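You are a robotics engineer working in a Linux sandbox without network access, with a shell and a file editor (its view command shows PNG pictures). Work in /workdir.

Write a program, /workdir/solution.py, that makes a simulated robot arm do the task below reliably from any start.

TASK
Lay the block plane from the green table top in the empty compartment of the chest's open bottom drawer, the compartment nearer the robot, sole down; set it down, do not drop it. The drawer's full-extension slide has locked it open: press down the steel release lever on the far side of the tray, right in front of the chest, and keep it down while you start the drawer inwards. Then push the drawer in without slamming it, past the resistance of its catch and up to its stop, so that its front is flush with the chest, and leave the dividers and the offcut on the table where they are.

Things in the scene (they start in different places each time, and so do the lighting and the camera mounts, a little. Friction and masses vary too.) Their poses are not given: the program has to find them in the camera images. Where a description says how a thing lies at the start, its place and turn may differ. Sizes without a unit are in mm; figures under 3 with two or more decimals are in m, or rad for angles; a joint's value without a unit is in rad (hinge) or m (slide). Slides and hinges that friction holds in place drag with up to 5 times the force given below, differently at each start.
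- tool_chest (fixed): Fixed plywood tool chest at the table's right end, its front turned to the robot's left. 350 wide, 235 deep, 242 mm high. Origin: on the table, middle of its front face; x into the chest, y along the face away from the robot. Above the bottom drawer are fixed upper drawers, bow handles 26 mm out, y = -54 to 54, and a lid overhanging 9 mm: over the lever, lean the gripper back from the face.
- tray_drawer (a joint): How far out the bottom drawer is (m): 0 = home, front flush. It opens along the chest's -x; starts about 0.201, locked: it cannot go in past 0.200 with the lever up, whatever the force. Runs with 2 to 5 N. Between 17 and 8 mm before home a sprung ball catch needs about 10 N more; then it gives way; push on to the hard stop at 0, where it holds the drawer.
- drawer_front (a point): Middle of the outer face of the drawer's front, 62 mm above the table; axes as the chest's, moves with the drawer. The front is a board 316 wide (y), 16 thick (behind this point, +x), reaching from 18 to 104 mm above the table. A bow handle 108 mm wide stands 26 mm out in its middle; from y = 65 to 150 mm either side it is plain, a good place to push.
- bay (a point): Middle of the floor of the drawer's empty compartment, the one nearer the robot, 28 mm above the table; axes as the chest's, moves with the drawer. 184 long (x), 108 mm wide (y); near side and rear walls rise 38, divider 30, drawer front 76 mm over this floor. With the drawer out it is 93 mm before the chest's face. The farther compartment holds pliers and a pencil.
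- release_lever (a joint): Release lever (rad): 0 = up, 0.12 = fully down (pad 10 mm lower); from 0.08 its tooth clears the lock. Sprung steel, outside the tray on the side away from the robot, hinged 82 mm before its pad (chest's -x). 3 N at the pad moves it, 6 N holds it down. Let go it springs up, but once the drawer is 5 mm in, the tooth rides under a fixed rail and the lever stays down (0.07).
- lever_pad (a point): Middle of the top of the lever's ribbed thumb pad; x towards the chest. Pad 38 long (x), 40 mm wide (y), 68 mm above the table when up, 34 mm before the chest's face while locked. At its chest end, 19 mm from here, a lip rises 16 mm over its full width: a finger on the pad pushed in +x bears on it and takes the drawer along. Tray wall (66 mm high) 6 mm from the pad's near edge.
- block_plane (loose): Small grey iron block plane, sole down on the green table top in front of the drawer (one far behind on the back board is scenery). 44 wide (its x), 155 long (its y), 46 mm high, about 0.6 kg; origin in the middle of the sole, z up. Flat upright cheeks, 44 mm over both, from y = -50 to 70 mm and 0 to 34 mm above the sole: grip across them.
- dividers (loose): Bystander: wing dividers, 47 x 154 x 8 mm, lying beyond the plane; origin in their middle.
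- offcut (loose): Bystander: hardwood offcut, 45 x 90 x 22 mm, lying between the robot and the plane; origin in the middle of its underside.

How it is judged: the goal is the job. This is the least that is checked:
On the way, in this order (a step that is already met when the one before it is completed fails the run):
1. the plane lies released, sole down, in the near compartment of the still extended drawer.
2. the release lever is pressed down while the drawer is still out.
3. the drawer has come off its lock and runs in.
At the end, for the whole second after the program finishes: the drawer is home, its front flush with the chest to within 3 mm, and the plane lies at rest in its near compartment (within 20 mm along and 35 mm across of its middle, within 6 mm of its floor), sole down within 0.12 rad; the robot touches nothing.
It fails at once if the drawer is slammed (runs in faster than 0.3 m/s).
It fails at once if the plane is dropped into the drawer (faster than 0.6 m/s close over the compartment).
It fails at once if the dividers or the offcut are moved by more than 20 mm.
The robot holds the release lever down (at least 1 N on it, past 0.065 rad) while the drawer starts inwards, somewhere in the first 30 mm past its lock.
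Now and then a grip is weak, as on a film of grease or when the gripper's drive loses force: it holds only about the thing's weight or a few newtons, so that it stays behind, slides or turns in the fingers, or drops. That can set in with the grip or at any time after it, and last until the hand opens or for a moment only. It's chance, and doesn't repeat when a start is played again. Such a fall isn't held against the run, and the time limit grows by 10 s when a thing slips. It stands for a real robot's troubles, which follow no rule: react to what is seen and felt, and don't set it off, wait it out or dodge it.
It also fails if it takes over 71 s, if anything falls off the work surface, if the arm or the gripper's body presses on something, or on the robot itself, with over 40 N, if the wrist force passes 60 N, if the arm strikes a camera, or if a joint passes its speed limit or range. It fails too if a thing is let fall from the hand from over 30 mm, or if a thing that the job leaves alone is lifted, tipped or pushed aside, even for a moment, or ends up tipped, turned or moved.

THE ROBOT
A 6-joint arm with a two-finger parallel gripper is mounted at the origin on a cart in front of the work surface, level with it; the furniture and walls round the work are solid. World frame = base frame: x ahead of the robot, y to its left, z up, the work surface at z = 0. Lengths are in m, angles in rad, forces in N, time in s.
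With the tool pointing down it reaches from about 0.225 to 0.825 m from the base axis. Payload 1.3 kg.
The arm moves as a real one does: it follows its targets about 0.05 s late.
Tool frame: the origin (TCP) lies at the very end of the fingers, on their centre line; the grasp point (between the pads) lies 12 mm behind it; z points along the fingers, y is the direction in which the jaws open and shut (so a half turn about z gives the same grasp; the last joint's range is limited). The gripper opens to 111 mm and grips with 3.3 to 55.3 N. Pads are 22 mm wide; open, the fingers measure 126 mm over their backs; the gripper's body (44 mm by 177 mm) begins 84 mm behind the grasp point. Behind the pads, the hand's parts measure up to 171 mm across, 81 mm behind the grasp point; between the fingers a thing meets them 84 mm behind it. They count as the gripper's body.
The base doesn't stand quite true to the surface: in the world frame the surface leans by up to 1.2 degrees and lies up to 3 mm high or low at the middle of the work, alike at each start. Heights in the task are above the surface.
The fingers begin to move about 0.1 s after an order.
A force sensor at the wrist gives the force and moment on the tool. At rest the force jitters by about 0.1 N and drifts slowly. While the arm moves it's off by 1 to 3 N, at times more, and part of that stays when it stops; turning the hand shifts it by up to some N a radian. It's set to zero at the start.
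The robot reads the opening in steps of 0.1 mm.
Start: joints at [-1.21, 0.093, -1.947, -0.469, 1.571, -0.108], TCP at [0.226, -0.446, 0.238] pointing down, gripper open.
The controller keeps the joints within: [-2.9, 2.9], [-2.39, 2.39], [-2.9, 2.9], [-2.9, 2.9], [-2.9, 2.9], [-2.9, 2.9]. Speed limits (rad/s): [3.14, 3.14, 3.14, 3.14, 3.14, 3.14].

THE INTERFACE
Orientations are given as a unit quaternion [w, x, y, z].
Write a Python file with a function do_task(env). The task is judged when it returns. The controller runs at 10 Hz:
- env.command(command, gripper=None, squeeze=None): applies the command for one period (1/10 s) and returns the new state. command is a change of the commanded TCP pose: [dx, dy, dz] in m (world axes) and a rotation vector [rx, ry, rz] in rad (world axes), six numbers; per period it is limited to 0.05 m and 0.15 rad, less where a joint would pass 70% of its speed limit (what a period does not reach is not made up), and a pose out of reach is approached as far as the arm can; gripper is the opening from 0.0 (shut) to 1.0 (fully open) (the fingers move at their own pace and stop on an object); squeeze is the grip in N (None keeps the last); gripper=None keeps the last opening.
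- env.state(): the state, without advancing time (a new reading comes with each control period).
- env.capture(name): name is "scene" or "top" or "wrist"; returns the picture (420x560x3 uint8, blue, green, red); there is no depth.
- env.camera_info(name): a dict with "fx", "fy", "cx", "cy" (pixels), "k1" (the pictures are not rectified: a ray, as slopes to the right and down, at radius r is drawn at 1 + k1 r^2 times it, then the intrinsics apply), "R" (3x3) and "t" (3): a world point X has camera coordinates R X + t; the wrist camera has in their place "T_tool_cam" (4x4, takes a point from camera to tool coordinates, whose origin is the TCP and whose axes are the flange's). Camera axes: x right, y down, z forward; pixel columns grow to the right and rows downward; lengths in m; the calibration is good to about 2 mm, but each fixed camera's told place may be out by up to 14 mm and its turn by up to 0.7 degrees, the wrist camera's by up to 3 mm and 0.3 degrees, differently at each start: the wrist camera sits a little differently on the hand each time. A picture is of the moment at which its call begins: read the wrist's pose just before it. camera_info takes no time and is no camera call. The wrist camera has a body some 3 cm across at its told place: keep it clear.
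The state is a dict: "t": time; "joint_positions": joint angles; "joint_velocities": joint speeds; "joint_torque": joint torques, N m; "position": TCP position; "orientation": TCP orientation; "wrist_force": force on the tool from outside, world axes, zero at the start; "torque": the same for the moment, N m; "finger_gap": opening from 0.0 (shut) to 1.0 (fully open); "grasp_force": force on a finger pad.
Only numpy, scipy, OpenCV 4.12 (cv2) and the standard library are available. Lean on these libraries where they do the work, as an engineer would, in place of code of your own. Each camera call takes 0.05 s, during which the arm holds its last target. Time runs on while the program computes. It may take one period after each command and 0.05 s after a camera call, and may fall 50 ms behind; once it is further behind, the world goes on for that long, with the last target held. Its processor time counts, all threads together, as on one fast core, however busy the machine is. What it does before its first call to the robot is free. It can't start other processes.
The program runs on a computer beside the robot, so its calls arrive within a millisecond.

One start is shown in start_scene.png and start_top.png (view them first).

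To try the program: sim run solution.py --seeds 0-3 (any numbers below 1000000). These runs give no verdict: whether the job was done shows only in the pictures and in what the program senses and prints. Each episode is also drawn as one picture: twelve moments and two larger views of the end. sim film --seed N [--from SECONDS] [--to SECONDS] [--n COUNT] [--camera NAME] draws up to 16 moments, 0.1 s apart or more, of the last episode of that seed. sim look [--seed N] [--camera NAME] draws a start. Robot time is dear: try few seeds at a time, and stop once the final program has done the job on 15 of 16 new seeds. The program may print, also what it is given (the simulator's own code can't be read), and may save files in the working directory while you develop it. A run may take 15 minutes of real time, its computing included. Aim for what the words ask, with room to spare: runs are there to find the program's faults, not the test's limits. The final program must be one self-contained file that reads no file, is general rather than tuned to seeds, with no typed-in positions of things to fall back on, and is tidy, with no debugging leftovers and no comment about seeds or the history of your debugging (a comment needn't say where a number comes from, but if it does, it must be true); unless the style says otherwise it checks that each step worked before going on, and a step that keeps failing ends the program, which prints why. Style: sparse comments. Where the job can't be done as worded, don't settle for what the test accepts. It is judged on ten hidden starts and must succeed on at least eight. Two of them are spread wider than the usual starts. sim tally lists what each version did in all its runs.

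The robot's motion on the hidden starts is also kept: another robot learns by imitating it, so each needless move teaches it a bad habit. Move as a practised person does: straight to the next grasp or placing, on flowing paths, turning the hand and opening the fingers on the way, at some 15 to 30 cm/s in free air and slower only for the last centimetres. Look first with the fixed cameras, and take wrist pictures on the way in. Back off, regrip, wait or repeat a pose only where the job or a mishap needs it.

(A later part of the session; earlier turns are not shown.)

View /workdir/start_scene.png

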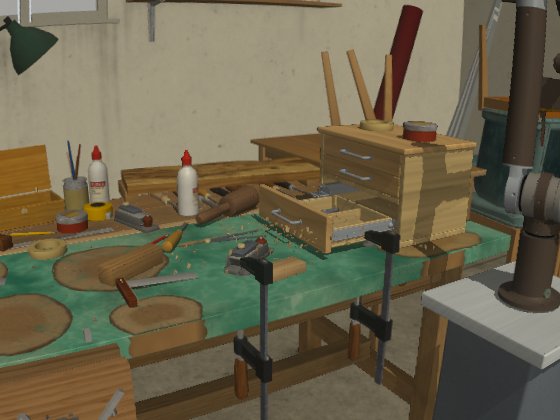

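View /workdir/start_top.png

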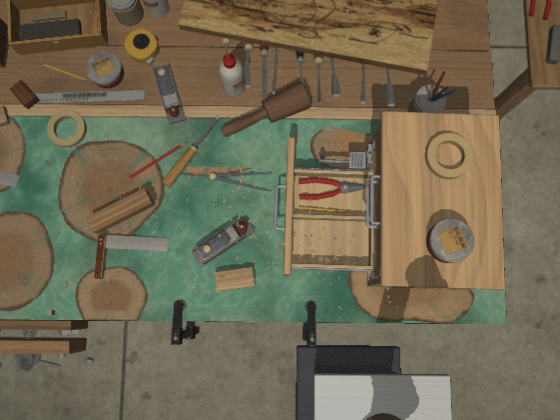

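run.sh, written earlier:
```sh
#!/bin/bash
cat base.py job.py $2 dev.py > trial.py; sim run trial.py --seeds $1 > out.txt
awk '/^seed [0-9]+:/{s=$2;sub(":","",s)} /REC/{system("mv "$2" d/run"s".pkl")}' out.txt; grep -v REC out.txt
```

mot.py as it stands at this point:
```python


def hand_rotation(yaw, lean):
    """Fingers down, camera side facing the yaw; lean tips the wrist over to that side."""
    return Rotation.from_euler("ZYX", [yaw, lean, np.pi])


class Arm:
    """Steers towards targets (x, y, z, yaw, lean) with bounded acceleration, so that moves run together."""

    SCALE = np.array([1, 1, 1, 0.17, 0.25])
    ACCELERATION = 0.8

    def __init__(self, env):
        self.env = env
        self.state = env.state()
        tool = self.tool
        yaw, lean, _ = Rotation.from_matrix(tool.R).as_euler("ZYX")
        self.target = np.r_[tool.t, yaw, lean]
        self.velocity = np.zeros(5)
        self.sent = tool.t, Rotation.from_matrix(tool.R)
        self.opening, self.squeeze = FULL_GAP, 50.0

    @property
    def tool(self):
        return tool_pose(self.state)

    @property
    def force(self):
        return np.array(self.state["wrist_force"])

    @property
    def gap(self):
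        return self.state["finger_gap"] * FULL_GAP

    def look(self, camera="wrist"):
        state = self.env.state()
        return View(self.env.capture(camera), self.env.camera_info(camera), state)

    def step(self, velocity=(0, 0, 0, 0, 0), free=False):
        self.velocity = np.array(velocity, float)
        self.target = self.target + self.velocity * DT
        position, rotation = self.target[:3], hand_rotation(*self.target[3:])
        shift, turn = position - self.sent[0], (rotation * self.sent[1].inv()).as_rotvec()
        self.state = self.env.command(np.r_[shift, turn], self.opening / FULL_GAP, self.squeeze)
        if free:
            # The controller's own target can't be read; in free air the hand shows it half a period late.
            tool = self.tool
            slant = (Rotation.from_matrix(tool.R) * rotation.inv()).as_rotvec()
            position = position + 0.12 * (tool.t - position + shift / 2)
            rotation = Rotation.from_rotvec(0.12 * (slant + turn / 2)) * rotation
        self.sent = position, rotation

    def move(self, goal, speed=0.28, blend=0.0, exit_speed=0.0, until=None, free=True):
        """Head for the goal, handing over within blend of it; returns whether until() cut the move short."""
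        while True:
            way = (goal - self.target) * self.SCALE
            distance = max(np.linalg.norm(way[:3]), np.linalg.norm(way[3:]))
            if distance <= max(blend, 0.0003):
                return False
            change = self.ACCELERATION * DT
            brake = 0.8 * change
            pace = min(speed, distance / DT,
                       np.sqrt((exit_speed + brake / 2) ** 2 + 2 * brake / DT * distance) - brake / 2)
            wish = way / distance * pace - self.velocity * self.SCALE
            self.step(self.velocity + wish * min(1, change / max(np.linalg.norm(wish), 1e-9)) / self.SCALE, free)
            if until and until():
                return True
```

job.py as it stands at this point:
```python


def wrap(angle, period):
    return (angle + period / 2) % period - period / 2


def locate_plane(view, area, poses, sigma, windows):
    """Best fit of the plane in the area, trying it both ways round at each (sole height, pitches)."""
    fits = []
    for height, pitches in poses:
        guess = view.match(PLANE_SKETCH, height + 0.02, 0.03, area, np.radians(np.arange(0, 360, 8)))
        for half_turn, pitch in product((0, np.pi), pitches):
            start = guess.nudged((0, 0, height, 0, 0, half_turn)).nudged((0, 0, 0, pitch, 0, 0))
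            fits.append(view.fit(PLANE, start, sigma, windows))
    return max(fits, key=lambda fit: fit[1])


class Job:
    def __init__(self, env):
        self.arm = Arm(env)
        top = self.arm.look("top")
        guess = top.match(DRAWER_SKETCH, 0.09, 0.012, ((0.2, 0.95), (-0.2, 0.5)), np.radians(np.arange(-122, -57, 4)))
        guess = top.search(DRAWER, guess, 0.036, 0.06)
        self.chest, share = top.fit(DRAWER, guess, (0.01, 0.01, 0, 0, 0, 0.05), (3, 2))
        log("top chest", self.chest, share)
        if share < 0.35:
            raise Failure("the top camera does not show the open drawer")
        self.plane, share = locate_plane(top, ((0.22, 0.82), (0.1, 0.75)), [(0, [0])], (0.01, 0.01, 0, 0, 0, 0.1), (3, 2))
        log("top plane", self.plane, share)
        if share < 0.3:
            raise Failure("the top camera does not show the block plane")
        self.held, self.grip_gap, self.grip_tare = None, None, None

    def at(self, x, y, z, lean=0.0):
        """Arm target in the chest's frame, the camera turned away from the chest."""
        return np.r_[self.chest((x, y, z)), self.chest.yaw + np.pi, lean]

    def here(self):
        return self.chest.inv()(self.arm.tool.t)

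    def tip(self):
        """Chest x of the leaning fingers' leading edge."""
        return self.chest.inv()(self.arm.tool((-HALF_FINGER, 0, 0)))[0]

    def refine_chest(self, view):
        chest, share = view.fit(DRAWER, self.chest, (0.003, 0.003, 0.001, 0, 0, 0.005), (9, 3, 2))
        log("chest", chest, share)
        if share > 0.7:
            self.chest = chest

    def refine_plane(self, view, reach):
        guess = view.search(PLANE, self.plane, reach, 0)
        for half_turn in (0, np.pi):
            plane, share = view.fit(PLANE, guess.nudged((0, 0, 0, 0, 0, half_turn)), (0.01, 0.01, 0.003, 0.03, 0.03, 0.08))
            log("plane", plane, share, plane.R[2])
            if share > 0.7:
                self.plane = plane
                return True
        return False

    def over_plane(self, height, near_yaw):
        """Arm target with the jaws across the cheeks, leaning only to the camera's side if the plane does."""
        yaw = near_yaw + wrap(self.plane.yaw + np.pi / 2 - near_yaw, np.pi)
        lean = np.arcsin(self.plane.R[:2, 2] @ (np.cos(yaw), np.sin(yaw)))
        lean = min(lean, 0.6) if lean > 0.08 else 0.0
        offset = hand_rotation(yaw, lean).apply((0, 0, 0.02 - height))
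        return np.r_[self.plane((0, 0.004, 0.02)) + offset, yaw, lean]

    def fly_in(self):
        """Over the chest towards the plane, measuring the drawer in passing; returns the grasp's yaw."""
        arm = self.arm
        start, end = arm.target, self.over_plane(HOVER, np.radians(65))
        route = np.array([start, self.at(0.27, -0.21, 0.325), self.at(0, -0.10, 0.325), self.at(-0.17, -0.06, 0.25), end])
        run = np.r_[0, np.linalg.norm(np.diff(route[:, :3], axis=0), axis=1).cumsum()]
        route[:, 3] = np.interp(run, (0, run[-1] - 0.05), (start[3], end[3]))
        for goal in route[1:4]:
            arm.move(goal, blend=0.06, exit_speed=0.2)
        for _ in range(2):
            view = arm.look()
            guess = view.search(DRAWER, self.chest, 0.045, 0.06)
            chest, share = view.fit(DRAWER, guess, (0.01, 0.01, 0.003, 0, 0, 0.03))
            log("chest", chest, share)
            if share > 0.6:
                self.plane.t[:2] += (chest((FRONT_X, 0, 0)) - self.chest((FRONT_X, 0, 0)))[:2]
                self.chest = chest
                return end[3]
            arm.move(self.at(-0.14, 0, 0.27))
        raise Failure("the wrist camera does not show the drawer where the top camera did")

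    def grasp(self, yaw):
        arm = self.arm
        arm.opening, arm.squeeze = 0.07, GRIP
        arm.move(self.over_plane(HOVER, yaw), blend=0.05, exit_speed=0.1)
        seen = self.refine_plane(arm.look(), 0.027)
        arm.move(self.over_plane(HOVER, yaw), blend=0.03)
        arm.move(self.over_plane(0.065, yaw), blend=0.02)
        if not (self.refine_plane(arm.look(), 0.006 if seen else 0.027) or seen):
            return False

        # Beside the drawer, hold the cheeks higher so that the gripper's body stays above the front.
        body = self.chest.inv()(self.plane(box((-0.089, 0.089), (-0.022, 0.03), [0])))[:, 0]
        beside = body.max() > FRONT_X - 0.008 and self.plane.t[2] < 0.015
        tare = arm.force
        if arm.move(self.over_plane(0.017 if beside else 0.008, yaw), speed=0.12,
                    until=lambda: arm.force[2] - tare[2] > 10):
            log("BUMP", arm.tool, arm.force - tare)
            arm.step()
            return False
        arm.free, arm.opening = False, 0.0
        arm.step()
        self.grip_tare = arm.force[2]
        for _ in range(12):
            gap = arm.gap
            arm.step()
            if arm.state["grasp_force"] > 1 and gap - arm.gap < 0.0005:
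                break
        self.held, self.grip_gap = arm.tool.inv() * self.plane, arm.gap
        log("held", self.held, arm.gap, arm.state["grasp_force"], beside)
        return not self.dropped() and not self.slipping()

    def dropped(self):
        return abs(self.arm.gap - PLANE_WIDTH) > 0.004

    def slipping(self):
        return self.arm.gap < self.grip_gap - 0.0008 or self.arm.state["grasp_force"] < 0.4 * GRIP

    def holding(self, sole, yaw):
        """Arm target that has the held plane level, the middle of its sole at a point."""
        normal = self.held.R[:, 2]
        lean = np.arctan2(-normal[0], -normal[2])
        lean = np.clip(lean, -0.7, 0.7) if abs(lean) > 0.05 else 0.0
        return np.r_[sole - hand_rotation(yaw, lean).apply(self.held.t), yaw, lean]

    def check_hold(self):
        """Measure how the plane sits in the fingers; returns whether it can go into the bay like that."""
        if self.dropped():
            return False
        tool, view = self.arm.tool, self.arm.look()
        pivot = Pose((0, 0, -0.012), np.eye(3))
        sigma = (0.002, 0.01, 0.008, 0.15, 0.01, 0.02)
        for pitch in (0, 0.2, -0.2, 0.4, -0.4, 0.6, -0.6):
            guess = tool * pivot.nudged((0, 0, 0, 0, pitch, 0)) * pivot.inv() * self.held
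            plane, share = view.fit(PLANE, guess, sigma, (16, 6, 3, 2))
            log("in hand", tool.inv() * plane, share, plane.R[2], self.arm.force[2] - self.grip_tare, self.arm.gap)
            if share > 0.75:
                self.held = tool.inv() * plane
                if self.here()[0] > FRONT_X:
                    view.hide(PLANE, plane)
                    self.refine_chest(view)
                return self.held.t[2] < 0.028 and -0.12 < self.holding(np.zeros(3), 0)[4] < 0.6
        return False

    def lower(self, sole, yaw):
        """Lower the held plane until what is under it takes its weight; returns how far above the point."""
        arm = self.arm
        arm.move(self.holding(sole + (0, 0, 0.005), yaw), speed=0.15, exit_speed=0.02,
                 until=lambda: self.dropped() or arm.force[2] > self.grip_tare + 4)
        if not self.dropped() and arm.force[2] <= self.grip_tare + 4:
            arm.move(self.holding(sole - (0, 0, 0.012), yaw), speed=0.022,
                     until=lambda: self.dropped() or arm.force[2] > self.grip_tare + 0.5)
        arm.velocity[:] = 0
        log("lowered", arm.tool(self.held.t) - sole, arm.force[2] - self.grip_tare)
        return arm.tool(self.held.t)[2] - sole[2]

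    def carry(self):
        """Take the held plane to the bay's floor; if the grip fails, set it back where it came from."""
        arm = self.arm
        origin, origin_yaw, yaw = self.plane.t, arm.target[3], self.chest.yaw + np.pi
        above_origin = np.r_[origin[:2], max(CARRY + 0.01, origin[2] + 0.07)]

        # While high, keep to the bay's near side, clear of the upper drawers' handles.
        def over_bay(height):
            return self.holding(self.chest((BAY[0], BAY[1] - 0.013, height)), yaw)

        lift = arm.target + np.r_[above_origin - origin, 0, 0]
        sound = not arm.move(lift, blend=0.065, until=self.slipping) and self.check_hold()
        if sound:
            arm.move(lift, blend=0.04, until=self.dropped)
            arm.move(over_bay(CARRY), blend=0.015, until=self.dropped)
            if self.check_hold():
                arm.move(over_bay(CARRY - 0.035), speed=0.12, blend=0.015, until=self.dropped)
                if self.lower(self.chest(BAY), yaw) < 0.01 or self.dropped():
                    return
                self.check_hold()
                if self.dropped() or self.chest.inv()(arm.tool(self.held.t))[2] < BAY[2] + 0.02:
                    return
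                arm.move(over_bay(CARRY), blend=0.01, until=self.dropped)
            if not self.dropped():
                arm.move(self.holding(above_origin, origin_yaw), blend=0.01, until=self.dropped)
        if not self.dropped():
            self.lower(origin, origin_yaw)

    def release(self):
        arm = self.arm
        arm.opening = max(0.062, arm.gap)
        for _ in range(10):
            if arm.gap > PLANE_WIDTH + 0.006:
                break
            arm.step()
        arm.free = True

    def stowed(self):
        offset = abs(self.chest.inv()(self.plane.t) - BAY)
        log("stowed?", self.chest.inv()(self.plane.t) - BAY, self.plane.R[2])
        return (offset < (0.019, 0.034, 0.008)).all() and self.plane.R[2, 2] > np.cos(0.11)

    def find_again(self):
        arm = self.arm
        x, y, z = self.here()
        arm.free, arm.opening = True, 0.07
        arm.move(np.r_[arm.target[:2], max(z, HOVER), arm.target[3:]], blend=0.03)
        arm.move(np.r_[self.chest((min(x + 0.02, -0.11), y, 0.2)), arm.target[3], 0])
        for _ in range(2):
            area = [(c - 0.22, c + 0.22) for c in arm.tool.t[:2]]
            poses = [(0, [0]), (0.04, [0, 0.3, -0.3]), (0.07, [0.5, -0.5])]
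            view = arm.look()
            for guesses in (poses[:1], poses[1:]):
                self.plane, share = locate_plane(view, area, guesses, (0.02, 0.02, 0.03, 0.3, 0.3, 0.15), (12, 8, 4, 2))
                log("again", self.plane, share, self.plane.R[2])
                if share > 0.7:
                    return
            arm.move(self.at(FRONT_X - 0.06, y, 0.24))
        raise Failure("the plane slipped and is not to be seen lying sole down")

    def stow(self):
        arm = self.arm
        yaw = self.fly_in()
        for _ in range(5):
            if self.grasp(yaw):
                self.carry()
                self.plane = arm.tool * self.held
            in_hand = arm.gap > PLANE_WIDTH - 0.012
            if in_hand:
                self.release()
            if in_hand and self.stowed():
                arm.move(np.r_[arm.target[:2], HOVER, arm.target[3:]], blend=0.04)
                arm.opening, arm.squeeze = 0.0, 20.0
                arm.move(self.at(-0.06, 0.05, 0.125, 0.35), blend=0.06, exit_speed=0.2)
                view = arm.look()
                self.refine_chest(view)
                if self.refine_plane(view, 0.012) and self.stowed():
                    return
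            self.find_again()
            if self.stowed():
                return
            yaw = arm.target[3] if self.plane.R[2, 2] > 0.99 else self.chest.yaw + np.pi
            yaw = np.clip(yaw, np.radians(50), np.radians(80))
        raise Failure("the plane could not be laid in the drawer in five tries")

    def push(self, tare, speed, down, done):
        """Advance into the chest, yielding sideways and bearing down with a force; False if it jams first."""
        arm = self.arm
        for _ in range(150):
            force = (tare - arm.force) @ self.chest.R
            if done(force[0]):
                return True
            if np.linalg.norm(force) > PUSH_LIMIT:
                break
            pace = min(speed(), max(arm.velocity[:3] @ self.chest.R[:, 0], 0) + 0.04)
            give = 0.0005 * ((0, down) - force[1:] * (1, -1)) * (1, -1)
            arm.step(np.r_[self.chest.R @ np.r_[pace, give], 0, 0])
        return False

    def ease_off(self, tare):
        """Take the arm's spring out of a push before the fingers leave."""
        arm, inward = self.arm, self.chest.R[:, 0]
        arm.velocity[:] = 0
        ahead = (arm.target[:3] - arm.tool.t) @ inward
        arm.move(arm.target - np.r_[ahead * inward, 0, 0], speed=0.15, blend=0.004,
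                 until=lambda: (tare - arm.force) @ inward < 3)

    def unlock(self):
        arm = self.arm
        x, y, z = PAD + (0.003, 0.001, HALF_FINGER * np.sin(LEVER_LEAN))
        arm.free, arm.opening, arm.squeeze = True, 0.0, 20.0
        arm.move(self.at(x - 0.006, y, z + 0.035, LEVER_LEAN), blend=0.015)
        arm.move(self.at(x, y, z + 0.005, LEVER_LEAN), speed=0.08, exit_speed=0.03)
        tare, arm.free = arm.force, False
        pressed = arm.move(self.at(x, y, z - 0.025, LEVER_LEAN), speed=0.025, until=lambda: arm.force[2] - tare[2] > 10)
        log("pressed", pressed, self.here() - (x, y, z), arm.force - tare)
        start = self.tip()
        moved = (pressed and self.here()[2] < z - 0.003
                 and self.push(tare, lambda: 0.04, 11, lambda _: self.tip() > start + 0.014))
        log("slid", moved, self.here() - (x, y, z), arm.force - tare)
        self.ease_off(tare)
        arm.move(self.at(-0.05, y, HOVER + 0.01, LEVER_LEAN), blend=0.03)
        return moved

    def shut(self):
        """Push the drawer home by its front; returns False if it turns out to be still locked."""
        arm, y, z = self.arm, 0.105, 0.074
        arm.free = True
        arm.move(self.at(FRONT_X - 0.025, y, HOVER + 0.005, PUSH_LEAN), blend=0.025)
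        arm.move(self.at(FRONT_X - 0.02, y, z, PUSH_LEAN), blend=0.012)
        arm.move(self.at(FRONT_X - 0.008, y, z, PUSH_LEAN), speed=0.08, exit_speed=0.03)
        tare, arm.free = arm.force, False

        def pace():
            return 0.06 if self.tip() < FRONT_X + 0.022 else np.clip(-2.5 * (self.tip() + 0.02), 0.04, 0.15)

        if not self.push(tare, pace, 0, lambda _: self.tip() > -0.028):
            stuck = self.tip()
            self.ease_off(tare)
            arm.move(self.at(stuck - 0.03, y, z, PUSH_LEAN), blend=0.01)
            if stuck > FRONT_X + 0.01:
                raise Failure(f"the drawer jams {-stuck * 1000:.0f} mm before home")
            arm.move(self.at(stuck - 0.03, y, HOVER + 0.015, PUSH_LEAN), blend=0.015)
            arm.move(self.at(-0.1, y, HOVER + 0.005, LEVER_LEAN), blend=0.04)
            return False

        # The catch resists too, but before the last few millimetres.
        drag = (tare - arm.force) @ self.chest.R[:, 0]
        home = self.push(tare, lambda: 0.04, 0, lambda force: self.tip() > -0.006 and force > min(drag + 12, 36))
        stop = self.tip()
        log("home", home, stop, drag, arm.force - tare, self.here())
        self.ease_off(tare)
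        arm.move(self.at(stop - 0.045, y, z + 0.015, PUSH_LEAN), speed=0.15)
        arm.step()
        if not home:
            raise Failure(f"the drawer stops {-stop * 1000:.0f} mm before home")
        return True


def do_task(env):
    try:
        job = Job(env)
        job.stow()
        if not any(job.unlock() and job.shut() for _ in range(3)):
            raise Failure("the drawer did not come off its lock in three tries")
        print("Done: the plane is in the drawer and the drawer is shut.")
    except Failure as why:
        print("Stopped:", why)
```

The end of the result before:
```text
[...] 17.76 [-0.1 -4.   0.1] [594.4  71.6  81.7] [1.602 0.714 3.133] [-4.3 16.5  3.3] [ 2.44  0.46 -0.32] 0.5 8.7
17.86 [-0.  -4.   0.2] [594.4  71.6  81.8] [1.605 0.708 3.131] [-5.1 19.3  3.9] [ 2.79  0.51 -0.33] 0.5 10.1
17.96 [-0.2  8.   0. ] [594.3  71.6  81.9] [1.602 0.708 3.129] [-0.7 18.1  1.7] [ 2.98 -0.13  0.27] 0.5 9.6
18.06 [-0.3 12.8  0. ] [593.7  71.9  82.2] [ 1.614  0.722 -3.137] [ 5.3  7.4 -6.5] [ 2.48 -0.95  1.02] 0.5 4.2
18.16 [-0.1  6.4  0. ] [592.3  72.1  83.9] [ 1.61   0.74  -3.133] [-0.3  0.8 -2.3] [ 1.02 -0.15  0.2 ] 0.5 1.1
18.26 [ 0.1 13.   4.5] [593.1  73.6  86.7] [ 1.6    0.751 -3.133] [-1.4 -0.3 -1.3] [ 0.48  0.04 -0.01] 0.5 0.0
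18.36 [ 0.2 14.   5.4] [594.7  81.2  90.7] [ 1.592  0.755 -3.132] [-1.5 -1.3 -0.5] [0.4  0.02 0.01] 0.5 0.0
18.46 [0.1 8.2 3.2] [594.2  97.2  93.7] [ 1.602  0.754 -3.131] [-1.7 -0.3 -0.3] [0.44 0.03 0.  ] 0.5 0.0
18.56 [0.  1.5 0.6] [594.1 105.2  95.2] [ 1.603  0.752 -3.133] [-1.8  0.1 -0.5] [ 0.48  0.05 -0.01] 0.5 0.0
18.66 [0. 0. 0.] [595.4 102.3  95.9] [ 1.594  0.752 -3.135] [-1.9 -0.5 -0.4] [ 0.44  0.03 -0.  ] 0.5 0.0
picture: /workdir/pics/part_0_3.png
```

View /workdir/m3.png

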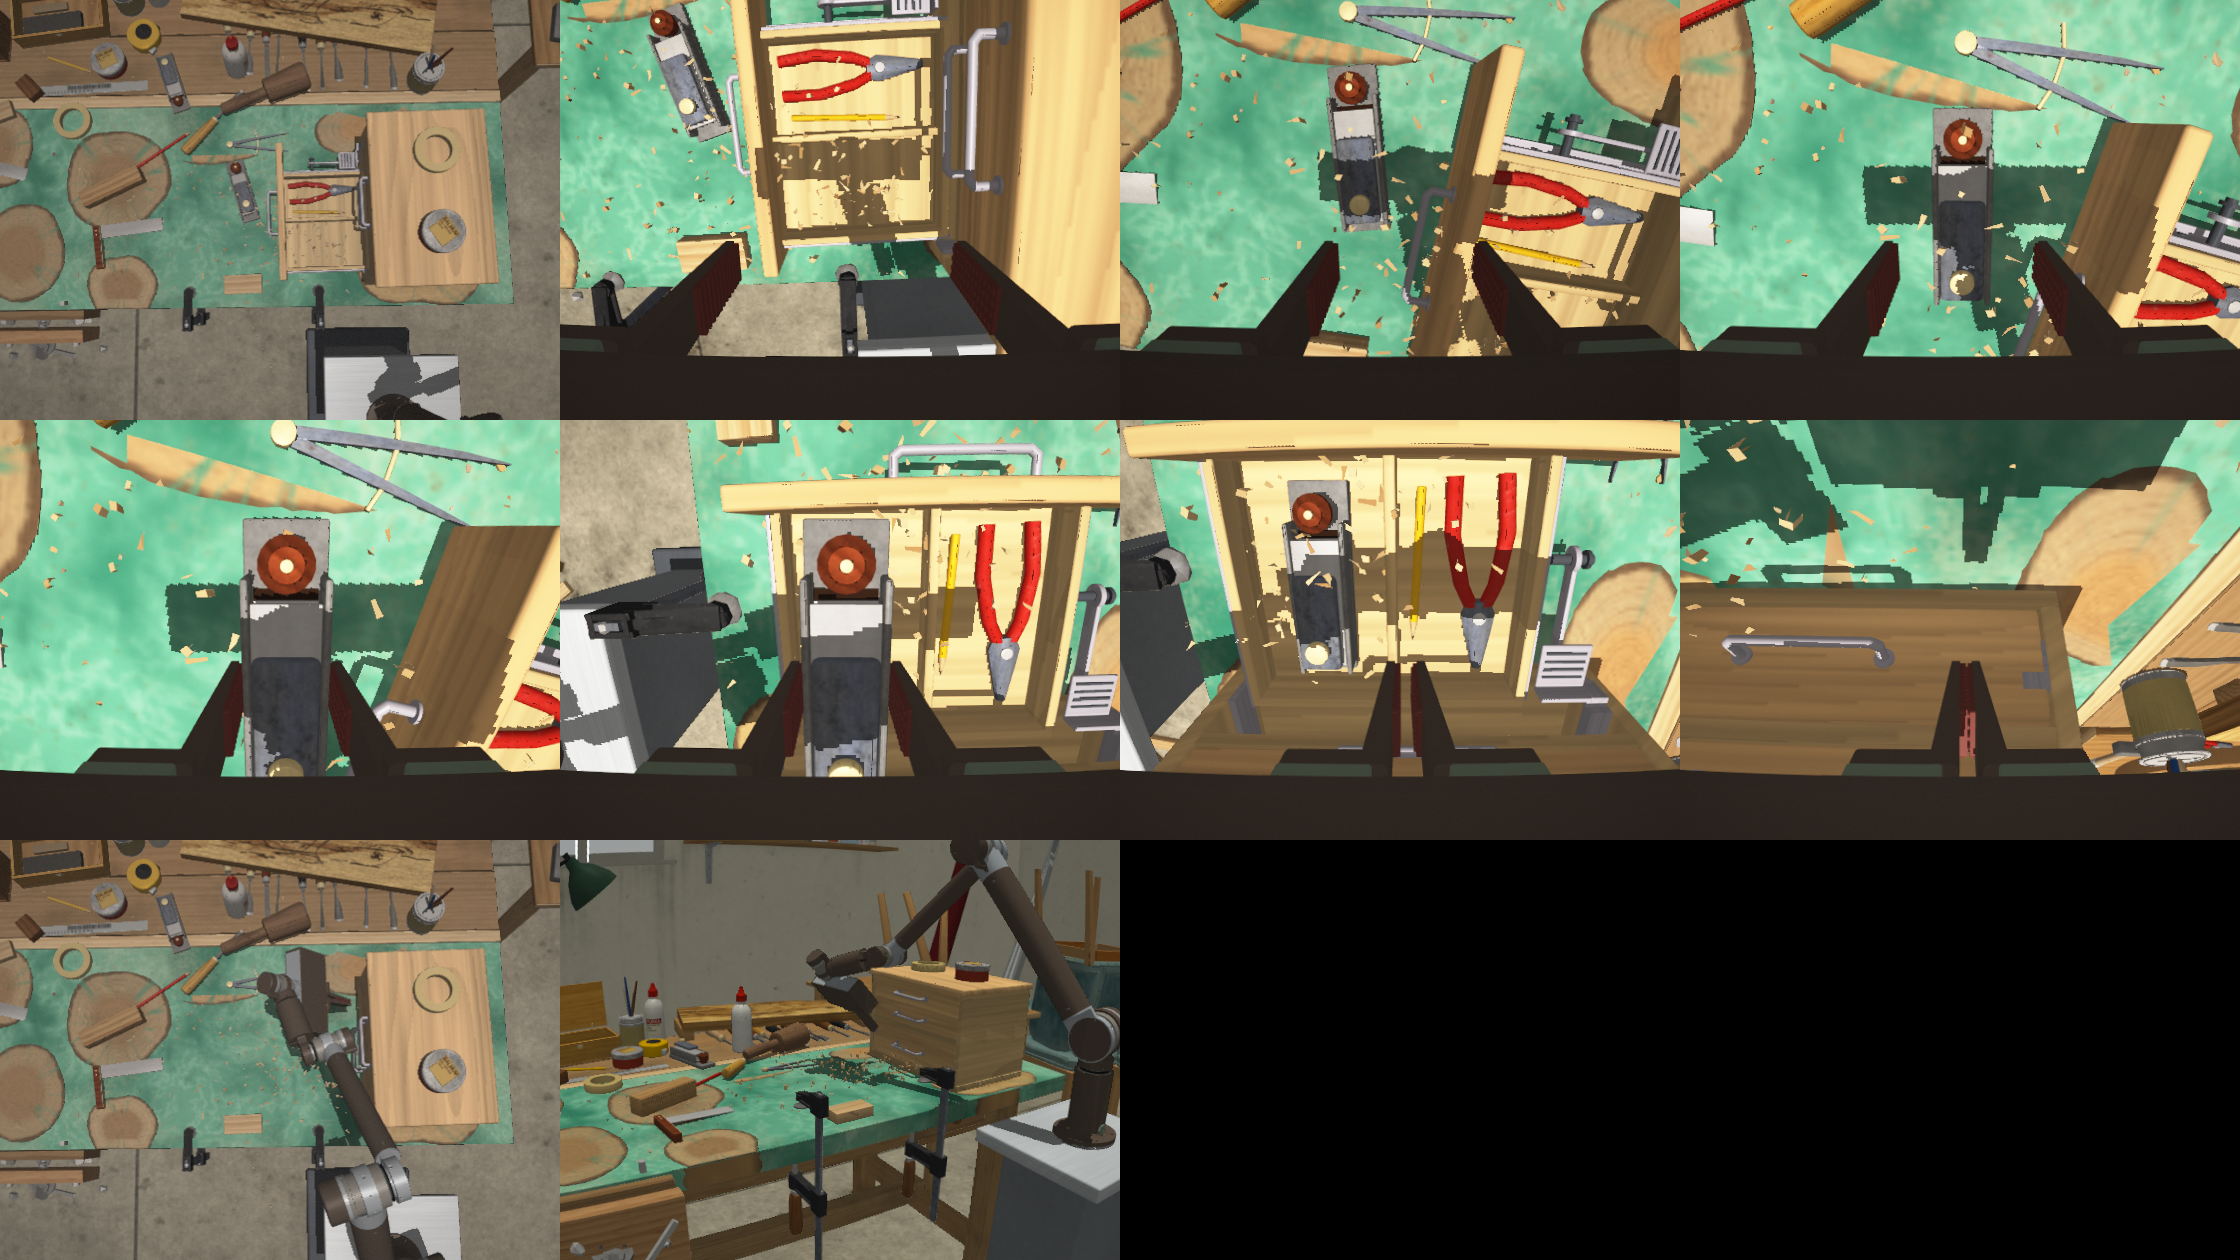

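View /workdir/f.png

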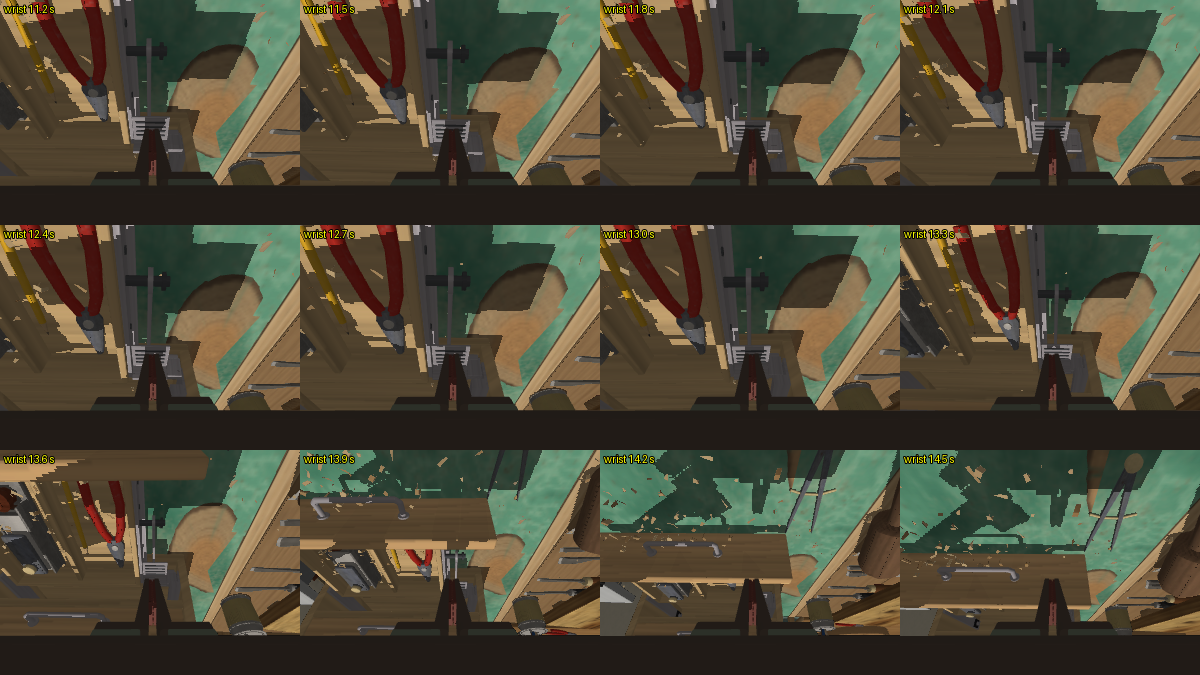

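```bash
cd /workdir; cat > ed.py <<'E'
def edit(f,pairs):
    s=open(f).read()
    for a,b in pairs:
        assert a in s,a
        s=s.replace(a,b)
    open(f,'w').write(s)
E
python3 - <<'E'
from ed import edit
edit('base.py',[("distance = max(np.linalg.norm(way[:3]), np.linalg.norm(way[3:]))","distance = extent(way)"),
("max(np.linalg.norm(wish), 1e-9)","max(extent(wish), 1e-9)"),
("class Arm:","def extent(motion):\n    return max(np.linalg.norm(motion[:3]), np.linalg.norm(motion[3:]))\n\n\nclass Arm:")])
s=open('job.py').read()
a=s.index("        lift = arm.target");b=s.index("    def release")
s=s[:a]+'''        lift = arm.target + np.r_[above_origin - origin, 0, 0]
        slipped = (arm.move(arm.target + (0, 0, 0.016, 0, 0), speed=0.05, exit_speed=0.05, until=self.slipping)
                   or arm.move(lift, blend=0.065, until=self.slipping))
        if not slipped and self.check_hold():
            arm.move(lift, blend=0.04, until=self.dropped)
            arm.move(over_bay(CARRY), blend=0.015, until=self.dropped)
            for _ in range(2):
                if not self.check_hold():
                    break
                arm.move(over_bay(CARRY - 0.035), speed=0.12, blend=0.015, until=self.dropped)
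                self.lower(self.chest(BAY), yaw)
                if on_floor() or (self.check_hold() is not None and on_floor()):
                    return not self.dropped()
                arm.move(over_bay(CARRY), blend=0.01, until=self.dropped)
            arm.move(self.holding(above_origin, origin_yaw), blend=0.01, until=self.dropped)
        self.lower(origin, origin_yaw)
        return False

'''+s[b:]
a=s.index("    def check_hold");b=s.index("    def carry")
s=s[:a]+'''    def measure_hold(self):
        """Update how the plane sits in the fingers; returns whether it was seen there."""
        if self.dropped():
            return False
        tool, view = self.arm.tool, self.arm.look()
        pivot = Pose((0, 0, -0.012), np.eye(3))
        sigma = (0.002, 0.01, 0.008, 0.15, 0.01, 0.02)
        for pitch in (0, 0.2, -0.2, 0.4, -0.4, 0.6, -0.6):
            guess = tool * pivot.nudged((0, 0, 0, 0, pitch, 0)) * pivot.inv() * self.held
            plane, share = view.fit(PLANE, guess, sigma, (16, 6, 3, 2))
            log("in hand", tool.inv() * plane, share, plane.R[2], self.arm.force[2] - self.grip_tare, self.arm.gap)
            if share > 0.75:
                self.held = tool.inv() * plane
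                if self.here()[0] > FRONT_X:
                    view.hide(PLANE, plane)
                    self.refine_chest(view)
                return True
        return False

    def holds_well(self):
        return self.measure_hold() and self.held.t[2] < 0.03 and -0.12 < self.holding(np.zeros(3), 0)[4] < 0.65

    def lower(self, sole, yaw):
        """Lower the held plane onto a point, until what is under it takes its weight."""
        arm = self.arm

        def borne(margin):
            return lambda: self.dropped() or arm.force[2] > self.grip_tare + margin

        if not arm.move(self.holding(sole + (0, 0, 0.004), yaw), speed=0.15, exit_speed=0.02, until=borne(4)):
            arm.move(self.holding(sole - (0, 0, 0.014), yaw), speed=0.022, until=borne(0))
        arm.velocity[:] = 0
        log("lowered", arm.tool(self.held.t) - sole, arm.force[2] - self.grip_tare, arm.gap)

'''+s[b:]
a=s.index("            if self.grasp(yaw):");b=s.index("                arm.move(np.r_[arm.target[:2], HOVER")
s=s[:a]+'''            laid = self.grasp(yaw) and self.carry()
            self.release()
            if laid:
                self.plane = arm.tool * self.held
'''+s[b:]
a=s.index("    def ease_off");b=s.index("    def unlock")
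s=s[:a]+'''    def ease_off(self):
        """Take the arm's spring out of a push before the fingers leave."""
        arm = self.arm
        arm.velocity[:] = 0
        arm.move(np.r_[arm.tool.t, arm.target[3:]], speed=0.15, blend=0.005)
        arm.velocity[:] = 0

'''+s[b:]
open('job.py','w').write(s)
edit('job.py',[("self.ease_off(tare)","self.ease_off()"),("(self.check_hold() is not None and on_floor())","(self.measure_hold() and on_floor())"),("self.check_hold()","self.holds_well()"),
("        lift = arm.target +","        def on_floor():\n            return self.chest.inv()(arm.tool(self.held.t))[2] < BAY[2] + 0.008\n\n        lift = arm.target +"),
("z - 0.003","z - 0.001"),
("""        for _ in range(150):
            force = (tare - arm.force) @ self.chest.R
            if done(force[0]):""","""        last = -np.inf
        for _ in range(150):
            force = (tare - arm.force) @ self.chest.R
            stalled, last = self.tip() - last < 0.0006, self.tip()
            if last > mark and (firm is None or (stalled and force[0] > firm)):"""),
('''speed, down, done):
        """Advance into the chest, yielding sideways and bearing down with a force; False if it jams first."""''','''speed, mark, down=0.0, firm=None):
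        """Push inwards, yielding sideways and bearing down with a force, until the fingertips pass a mark.

        With firm, go on until they stall against that force. Returns False if the drawer jams first.
        """'''),
("11, lambda _: self.tip() > start + 0.014)","self.tip() + 0.014, down=11)"),("        start = self.tip()\n",""),
("0, lambda _: self.tip() > -0.028)","-0.028)"),
("0, lambda force: self.tip() > -0.006 and force > min(drag + 12, 36))","-0.007, firm=min(drag + 12, 36))"),
])
edit('base.py',[("""            if until and until():
                return True
""",""),("""        while True:
            way""","""        while not (until and until()):
            way""")])
open('base.py','a').write("        return True\n")
E
cat > fault.py <<'E'


import os as _os
_step=Arm.step;_init=Job.__init__;_F={}
def _i(s,env):
    _F['job']=s;_init(s,env)
    q=open('faults.txt').read().split('\n');open('faults.txt','w').write('\n'.join(q[1:]));_F['f']=eval(q[0]);print('FAULT',q[0])
Job.__init__=_i
def _s(a,*k):
    j=_F['job'];x,z,kind=_F['f']
    if 'n' not in _F and j.held is not None and j.here()[0]>x and j.here()[2]>z: _F['n']=0;log('fault on',j.here())
    if 'n' in _F and a.opening>0: _F['n']=999
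    o,q=a.opening,a.squeeze
    if _F.get('n',999)<999:
        _F['n']+=1
        if kind=='weak': a.squeeze=3.3
        elif _F['n']<=2: a.opening=.046
    _step(a,*k);a.opening,a.squeeze=o,q
Arm.step=_s
E
printf "(-1,.05,'weak')\n(-1,.10,'drop')\n(-.27,.1,'drop')\n(-.2,.1,'drop')\n" > faults.txt; ./run.sh 6-9 fault.py
```

```text
seed 6: ran (11.72 s, 1.42 s of it while the program computed)
  peaks (forces smoothed over 0.04 s; joint_speed as a share of its limit): {'wrist_N': 7.75, 'joint_speed': 0.33}
  printed:
    0.0 top chest [0.5752 0.0552 0.    ] -1.594 0.8667
    0.0 top plane [0.5304 0.3936 0.    ] 0.603 0.7544
    FAULT (-.27,.1,'drop')
    3.0 chest [0.5733 0.059  0.0049] -1.599 0.7333
    3.9 plane [0.5316 0.3974 0.0037] 0.598 0.9794 [ 0.0031 -0.0071  1.    ]
    4.2 plane [0.5319 0.3977 0.0031] 0.597 0.9655 [ 0.0047 -0.0023  1.    ]
    5.5 held [-0.0039  0.0008  0.0111] -1.571 0.0427 49.9880 False
    6.1 in hand [-0.003   0.0008  0.014 ] -1.572 1.0000 [-0.008   0.0245  0.9997] -5.3460 0.0427
    6.8 fault on [-0.2446 -0.0732  0.1568]
    7.2 lowered [-0.0355 -0.2061  0.1433] -0.8194 0.0361
    8.1 again [0.601  0.1442 0.0428] 2.931 0.4605 [-0.2842  0.4429  0.8503]
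    8.1 again [0.5792 0.2144 0.1297] 0.259 0.4234 [0.287  0.7278 0.6228]
    9.6 again [0.4133 0.3914 0.135 ] 0.608 0.1134 [ 0.182  -0.4521  0.8732]
    9.6 again [0.4082 0.4114 0.1725] 0.357 0.0930 [-0.2009  0.0165  0.9795]
    Stopped: the plane slipped and is not to be seen lying sole down
seed 7: ran (11.63 s, 1.43 s of it while the program computed)
  peaks (forces smoothed over 0.04 s; joint_speed as a share of its limit): {'wrist_N': 9.05, 'joint_speed': 0.59}
  printed:
    0.0 top chest [ 0.5712 -0.0327  0.    ] -1.632 0.8133
    0.0 top plane [0.4564 0.3004 0.    ] -1.098 0.8714
    FAULT (-.2,.1,'drop')
    2.7 chest [ 0.5633 -0.0306  0.0001] -1.637 0.9167
    3.5 plane [0.4511 0.3009 0.001 ] -1.093 0.9600 [0.0068 0.0076 0.9999]
    4.0 plane [ 0.4514  0.3013 -0.0003] -1.094 0.8989 [0.0088 0.0211 0.9997]
    5.3 held [-0.0025 -0.0007  0.0104] -1.575 0.0428 49.8595 False
    5.9 in hand [-0.0018 -0.0006  0.0118] -1.576 0.9821 [0.0221 0.0126 0.9997] -5.5432 0.0428
    6.7 fault on [-0.194  -0.1102  0.1504]
    7.1 lowered [ 0.0285 -0.2269  0.1351] 0.2560 0.0361
    8.0 again [ 0.6343  0.0376 -0.0885] 2.977 0.2800 [0.0476 0.1459 0.9881]
    8.0 again [0.593  0.1147 0.0777] 2.954 0.3163 [-0.0923  0.1741  0.9804]
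    9.6 again [0.4891 0.1704 0.0469] -1.678 0.1980 [ 0.2731 -0.1651  0.9477]
    9.6 again [0.4872 0.1474 0.0088] 1.583 0.2366 [-0.1061  0.3794  0.9191]
    Stopped: the plane slipped and is not to be seen lying sole down
seed 8: ran (10.8 s, 1.5 s of it while the program computed)
  peaks (forces smoothed over 0.04 s; joint_speed as a share of its limit): {'wrist_N': 9.42, 'joint_speed': 0.5}
  printed:
    0.0 top chest [ 0.5357 -0.0474  0.    ] -1.503 0.8533
    0.0 top plane [0.5216 0.2519 0.    ] 1.008 0.9275
    FAULT (-1,.10,'drop')
    2.6 chest [ 0.5352 -0.0378  0.0025] -1.497 0.8133
    3.4 plane [0.5199 0.2594 0.0019] 1.021 0.9907 [ 0.0146 -0.0043  0.9999]
    3.8 plane [ 0.5201  0.2584 -0.    ] 1.016 0.8652 [ 0.0072 -0.0028  1.    ]
    5.1 held [-0.0048 -0.0006  0.0119] -1.572 0.0427 49.9730 False
    5.7 in hand [-0.0041 -0.0012  0.013 ] -1.573 0.9444 [-0.0132  0.036   0.9993] -8.7937 0.0427
    5.9 fault on [-0.2994 -0.0076  0.1142]
    6.3 lowered [-0.0302 -0.0628  0.1519] -0.4521 0.0361
    7.2 again [0.5099 0.2955 0.0139] 1.131 0.4779 [-0.0069 -0.308   0.9514]
    7.2 again [0.5111 0.2909 0.0331] 1.098 0.5289 [ 0.1628 -0.4719  0.8665]
    8.7 again [0.5079 0.298  0.0033] 1.210 0.6339 [-0.0346  0.5015  0.8645]
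    8.7 again [0.5078 0.298  0.004 ] 1.210 0.6250 [-0.0327  0.5036  0.8633]
    Stopped: the plane slipped and is not to be seen lying sole down
seed 9: ran (13.09 s, 1.54 s of it while the program computed)
  peaks (forces smoothed over 0.04 s; joint_speed as a share of its limit): {'wrist_N': 8.03, 'joint_speed': 0.43}
  printed:
    0.0 top chest [0.5765 0.0036 0.    ] -1.512 0.9733
    0.0 top plane [0.4451 0.4655 0.    ] -2.510 0.8879
    FAULT (-1,.05,'weak')
    2.8 chest [0.5649 0.0016 0.0021] -1.498 0.9538
    4.1 plane [0.4293 0.4616 0.0002] -2.502 0.9381 [0.0057 0.0163 0.9999]
    4.6 plane [ 0.4303  0.4604 -0.0006] -2.503 0.9579 [-0.011  -0.0029  0.9999]
    5.8 held [0.0063 0.0014 0.0101] 1.566 0.0427 49.9517 False
    6.4 in hand [0.0072 0.0012 0.0119] 1.567 1.0000 [ 0.0041 -0.0336  0.9994] -6.1035 0.0427
    6.4 fault on [-0.4586 -0.1027  0.066 ]
    8.1 in hand [0.0044 0.001  0.0358] 1.574 0.7321 [-0.0059  0.0214  0.9998] -4.2946 0.0429
    8.1 in hand [0.0045 0.001  0.0358] 1.575 0.6964 [-0.0061  0.0172  0.9998] -4.2946 0.0429
    8.1 in hand [-0.0014  0.0012  0.0227] 1.572 0.9512 [-0.0063  0.3091  0.951 ] -4.2946 0.0429
    8.1 chest [ 0.5639 -0.0006  0.0037] -1.506 0.9091
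    9.1 lowered [ 0.0259 -0.2543  0.1322] -5.1042 0.0374
    9.9 again [0.3968 0.2472 0.1484] -2.907 0.1098 [ 0.4134 -0.2526  0.8748]
    9.9 again [0.4479 0.1931 0.0873] -1.483 0.2277 [ 0.1603 -0.4626  0.8719]
    11.0 again [0.3908 0.349  0.1623] 0.289 0.0938 [-0.0226 -0.2066  0.9782]
    11.0 again [0.3902 0.3521 0.237 ] 0.303 0.1370 [-0.0066  0.8703  0.4925]
    Stopped: the plane slipped and is not to be seen lying sole down
seed 6 drawn, picture: /workdir/pics/film_16_6.png
seed 7 drawn, picture: /workdir/pics/film_16_7.png
seed 8 drawn, picture: /workdir/pics/film_16_8.png
seed 9 drawn, picture: /workdir/pics/film_16_9.png
4 run
```

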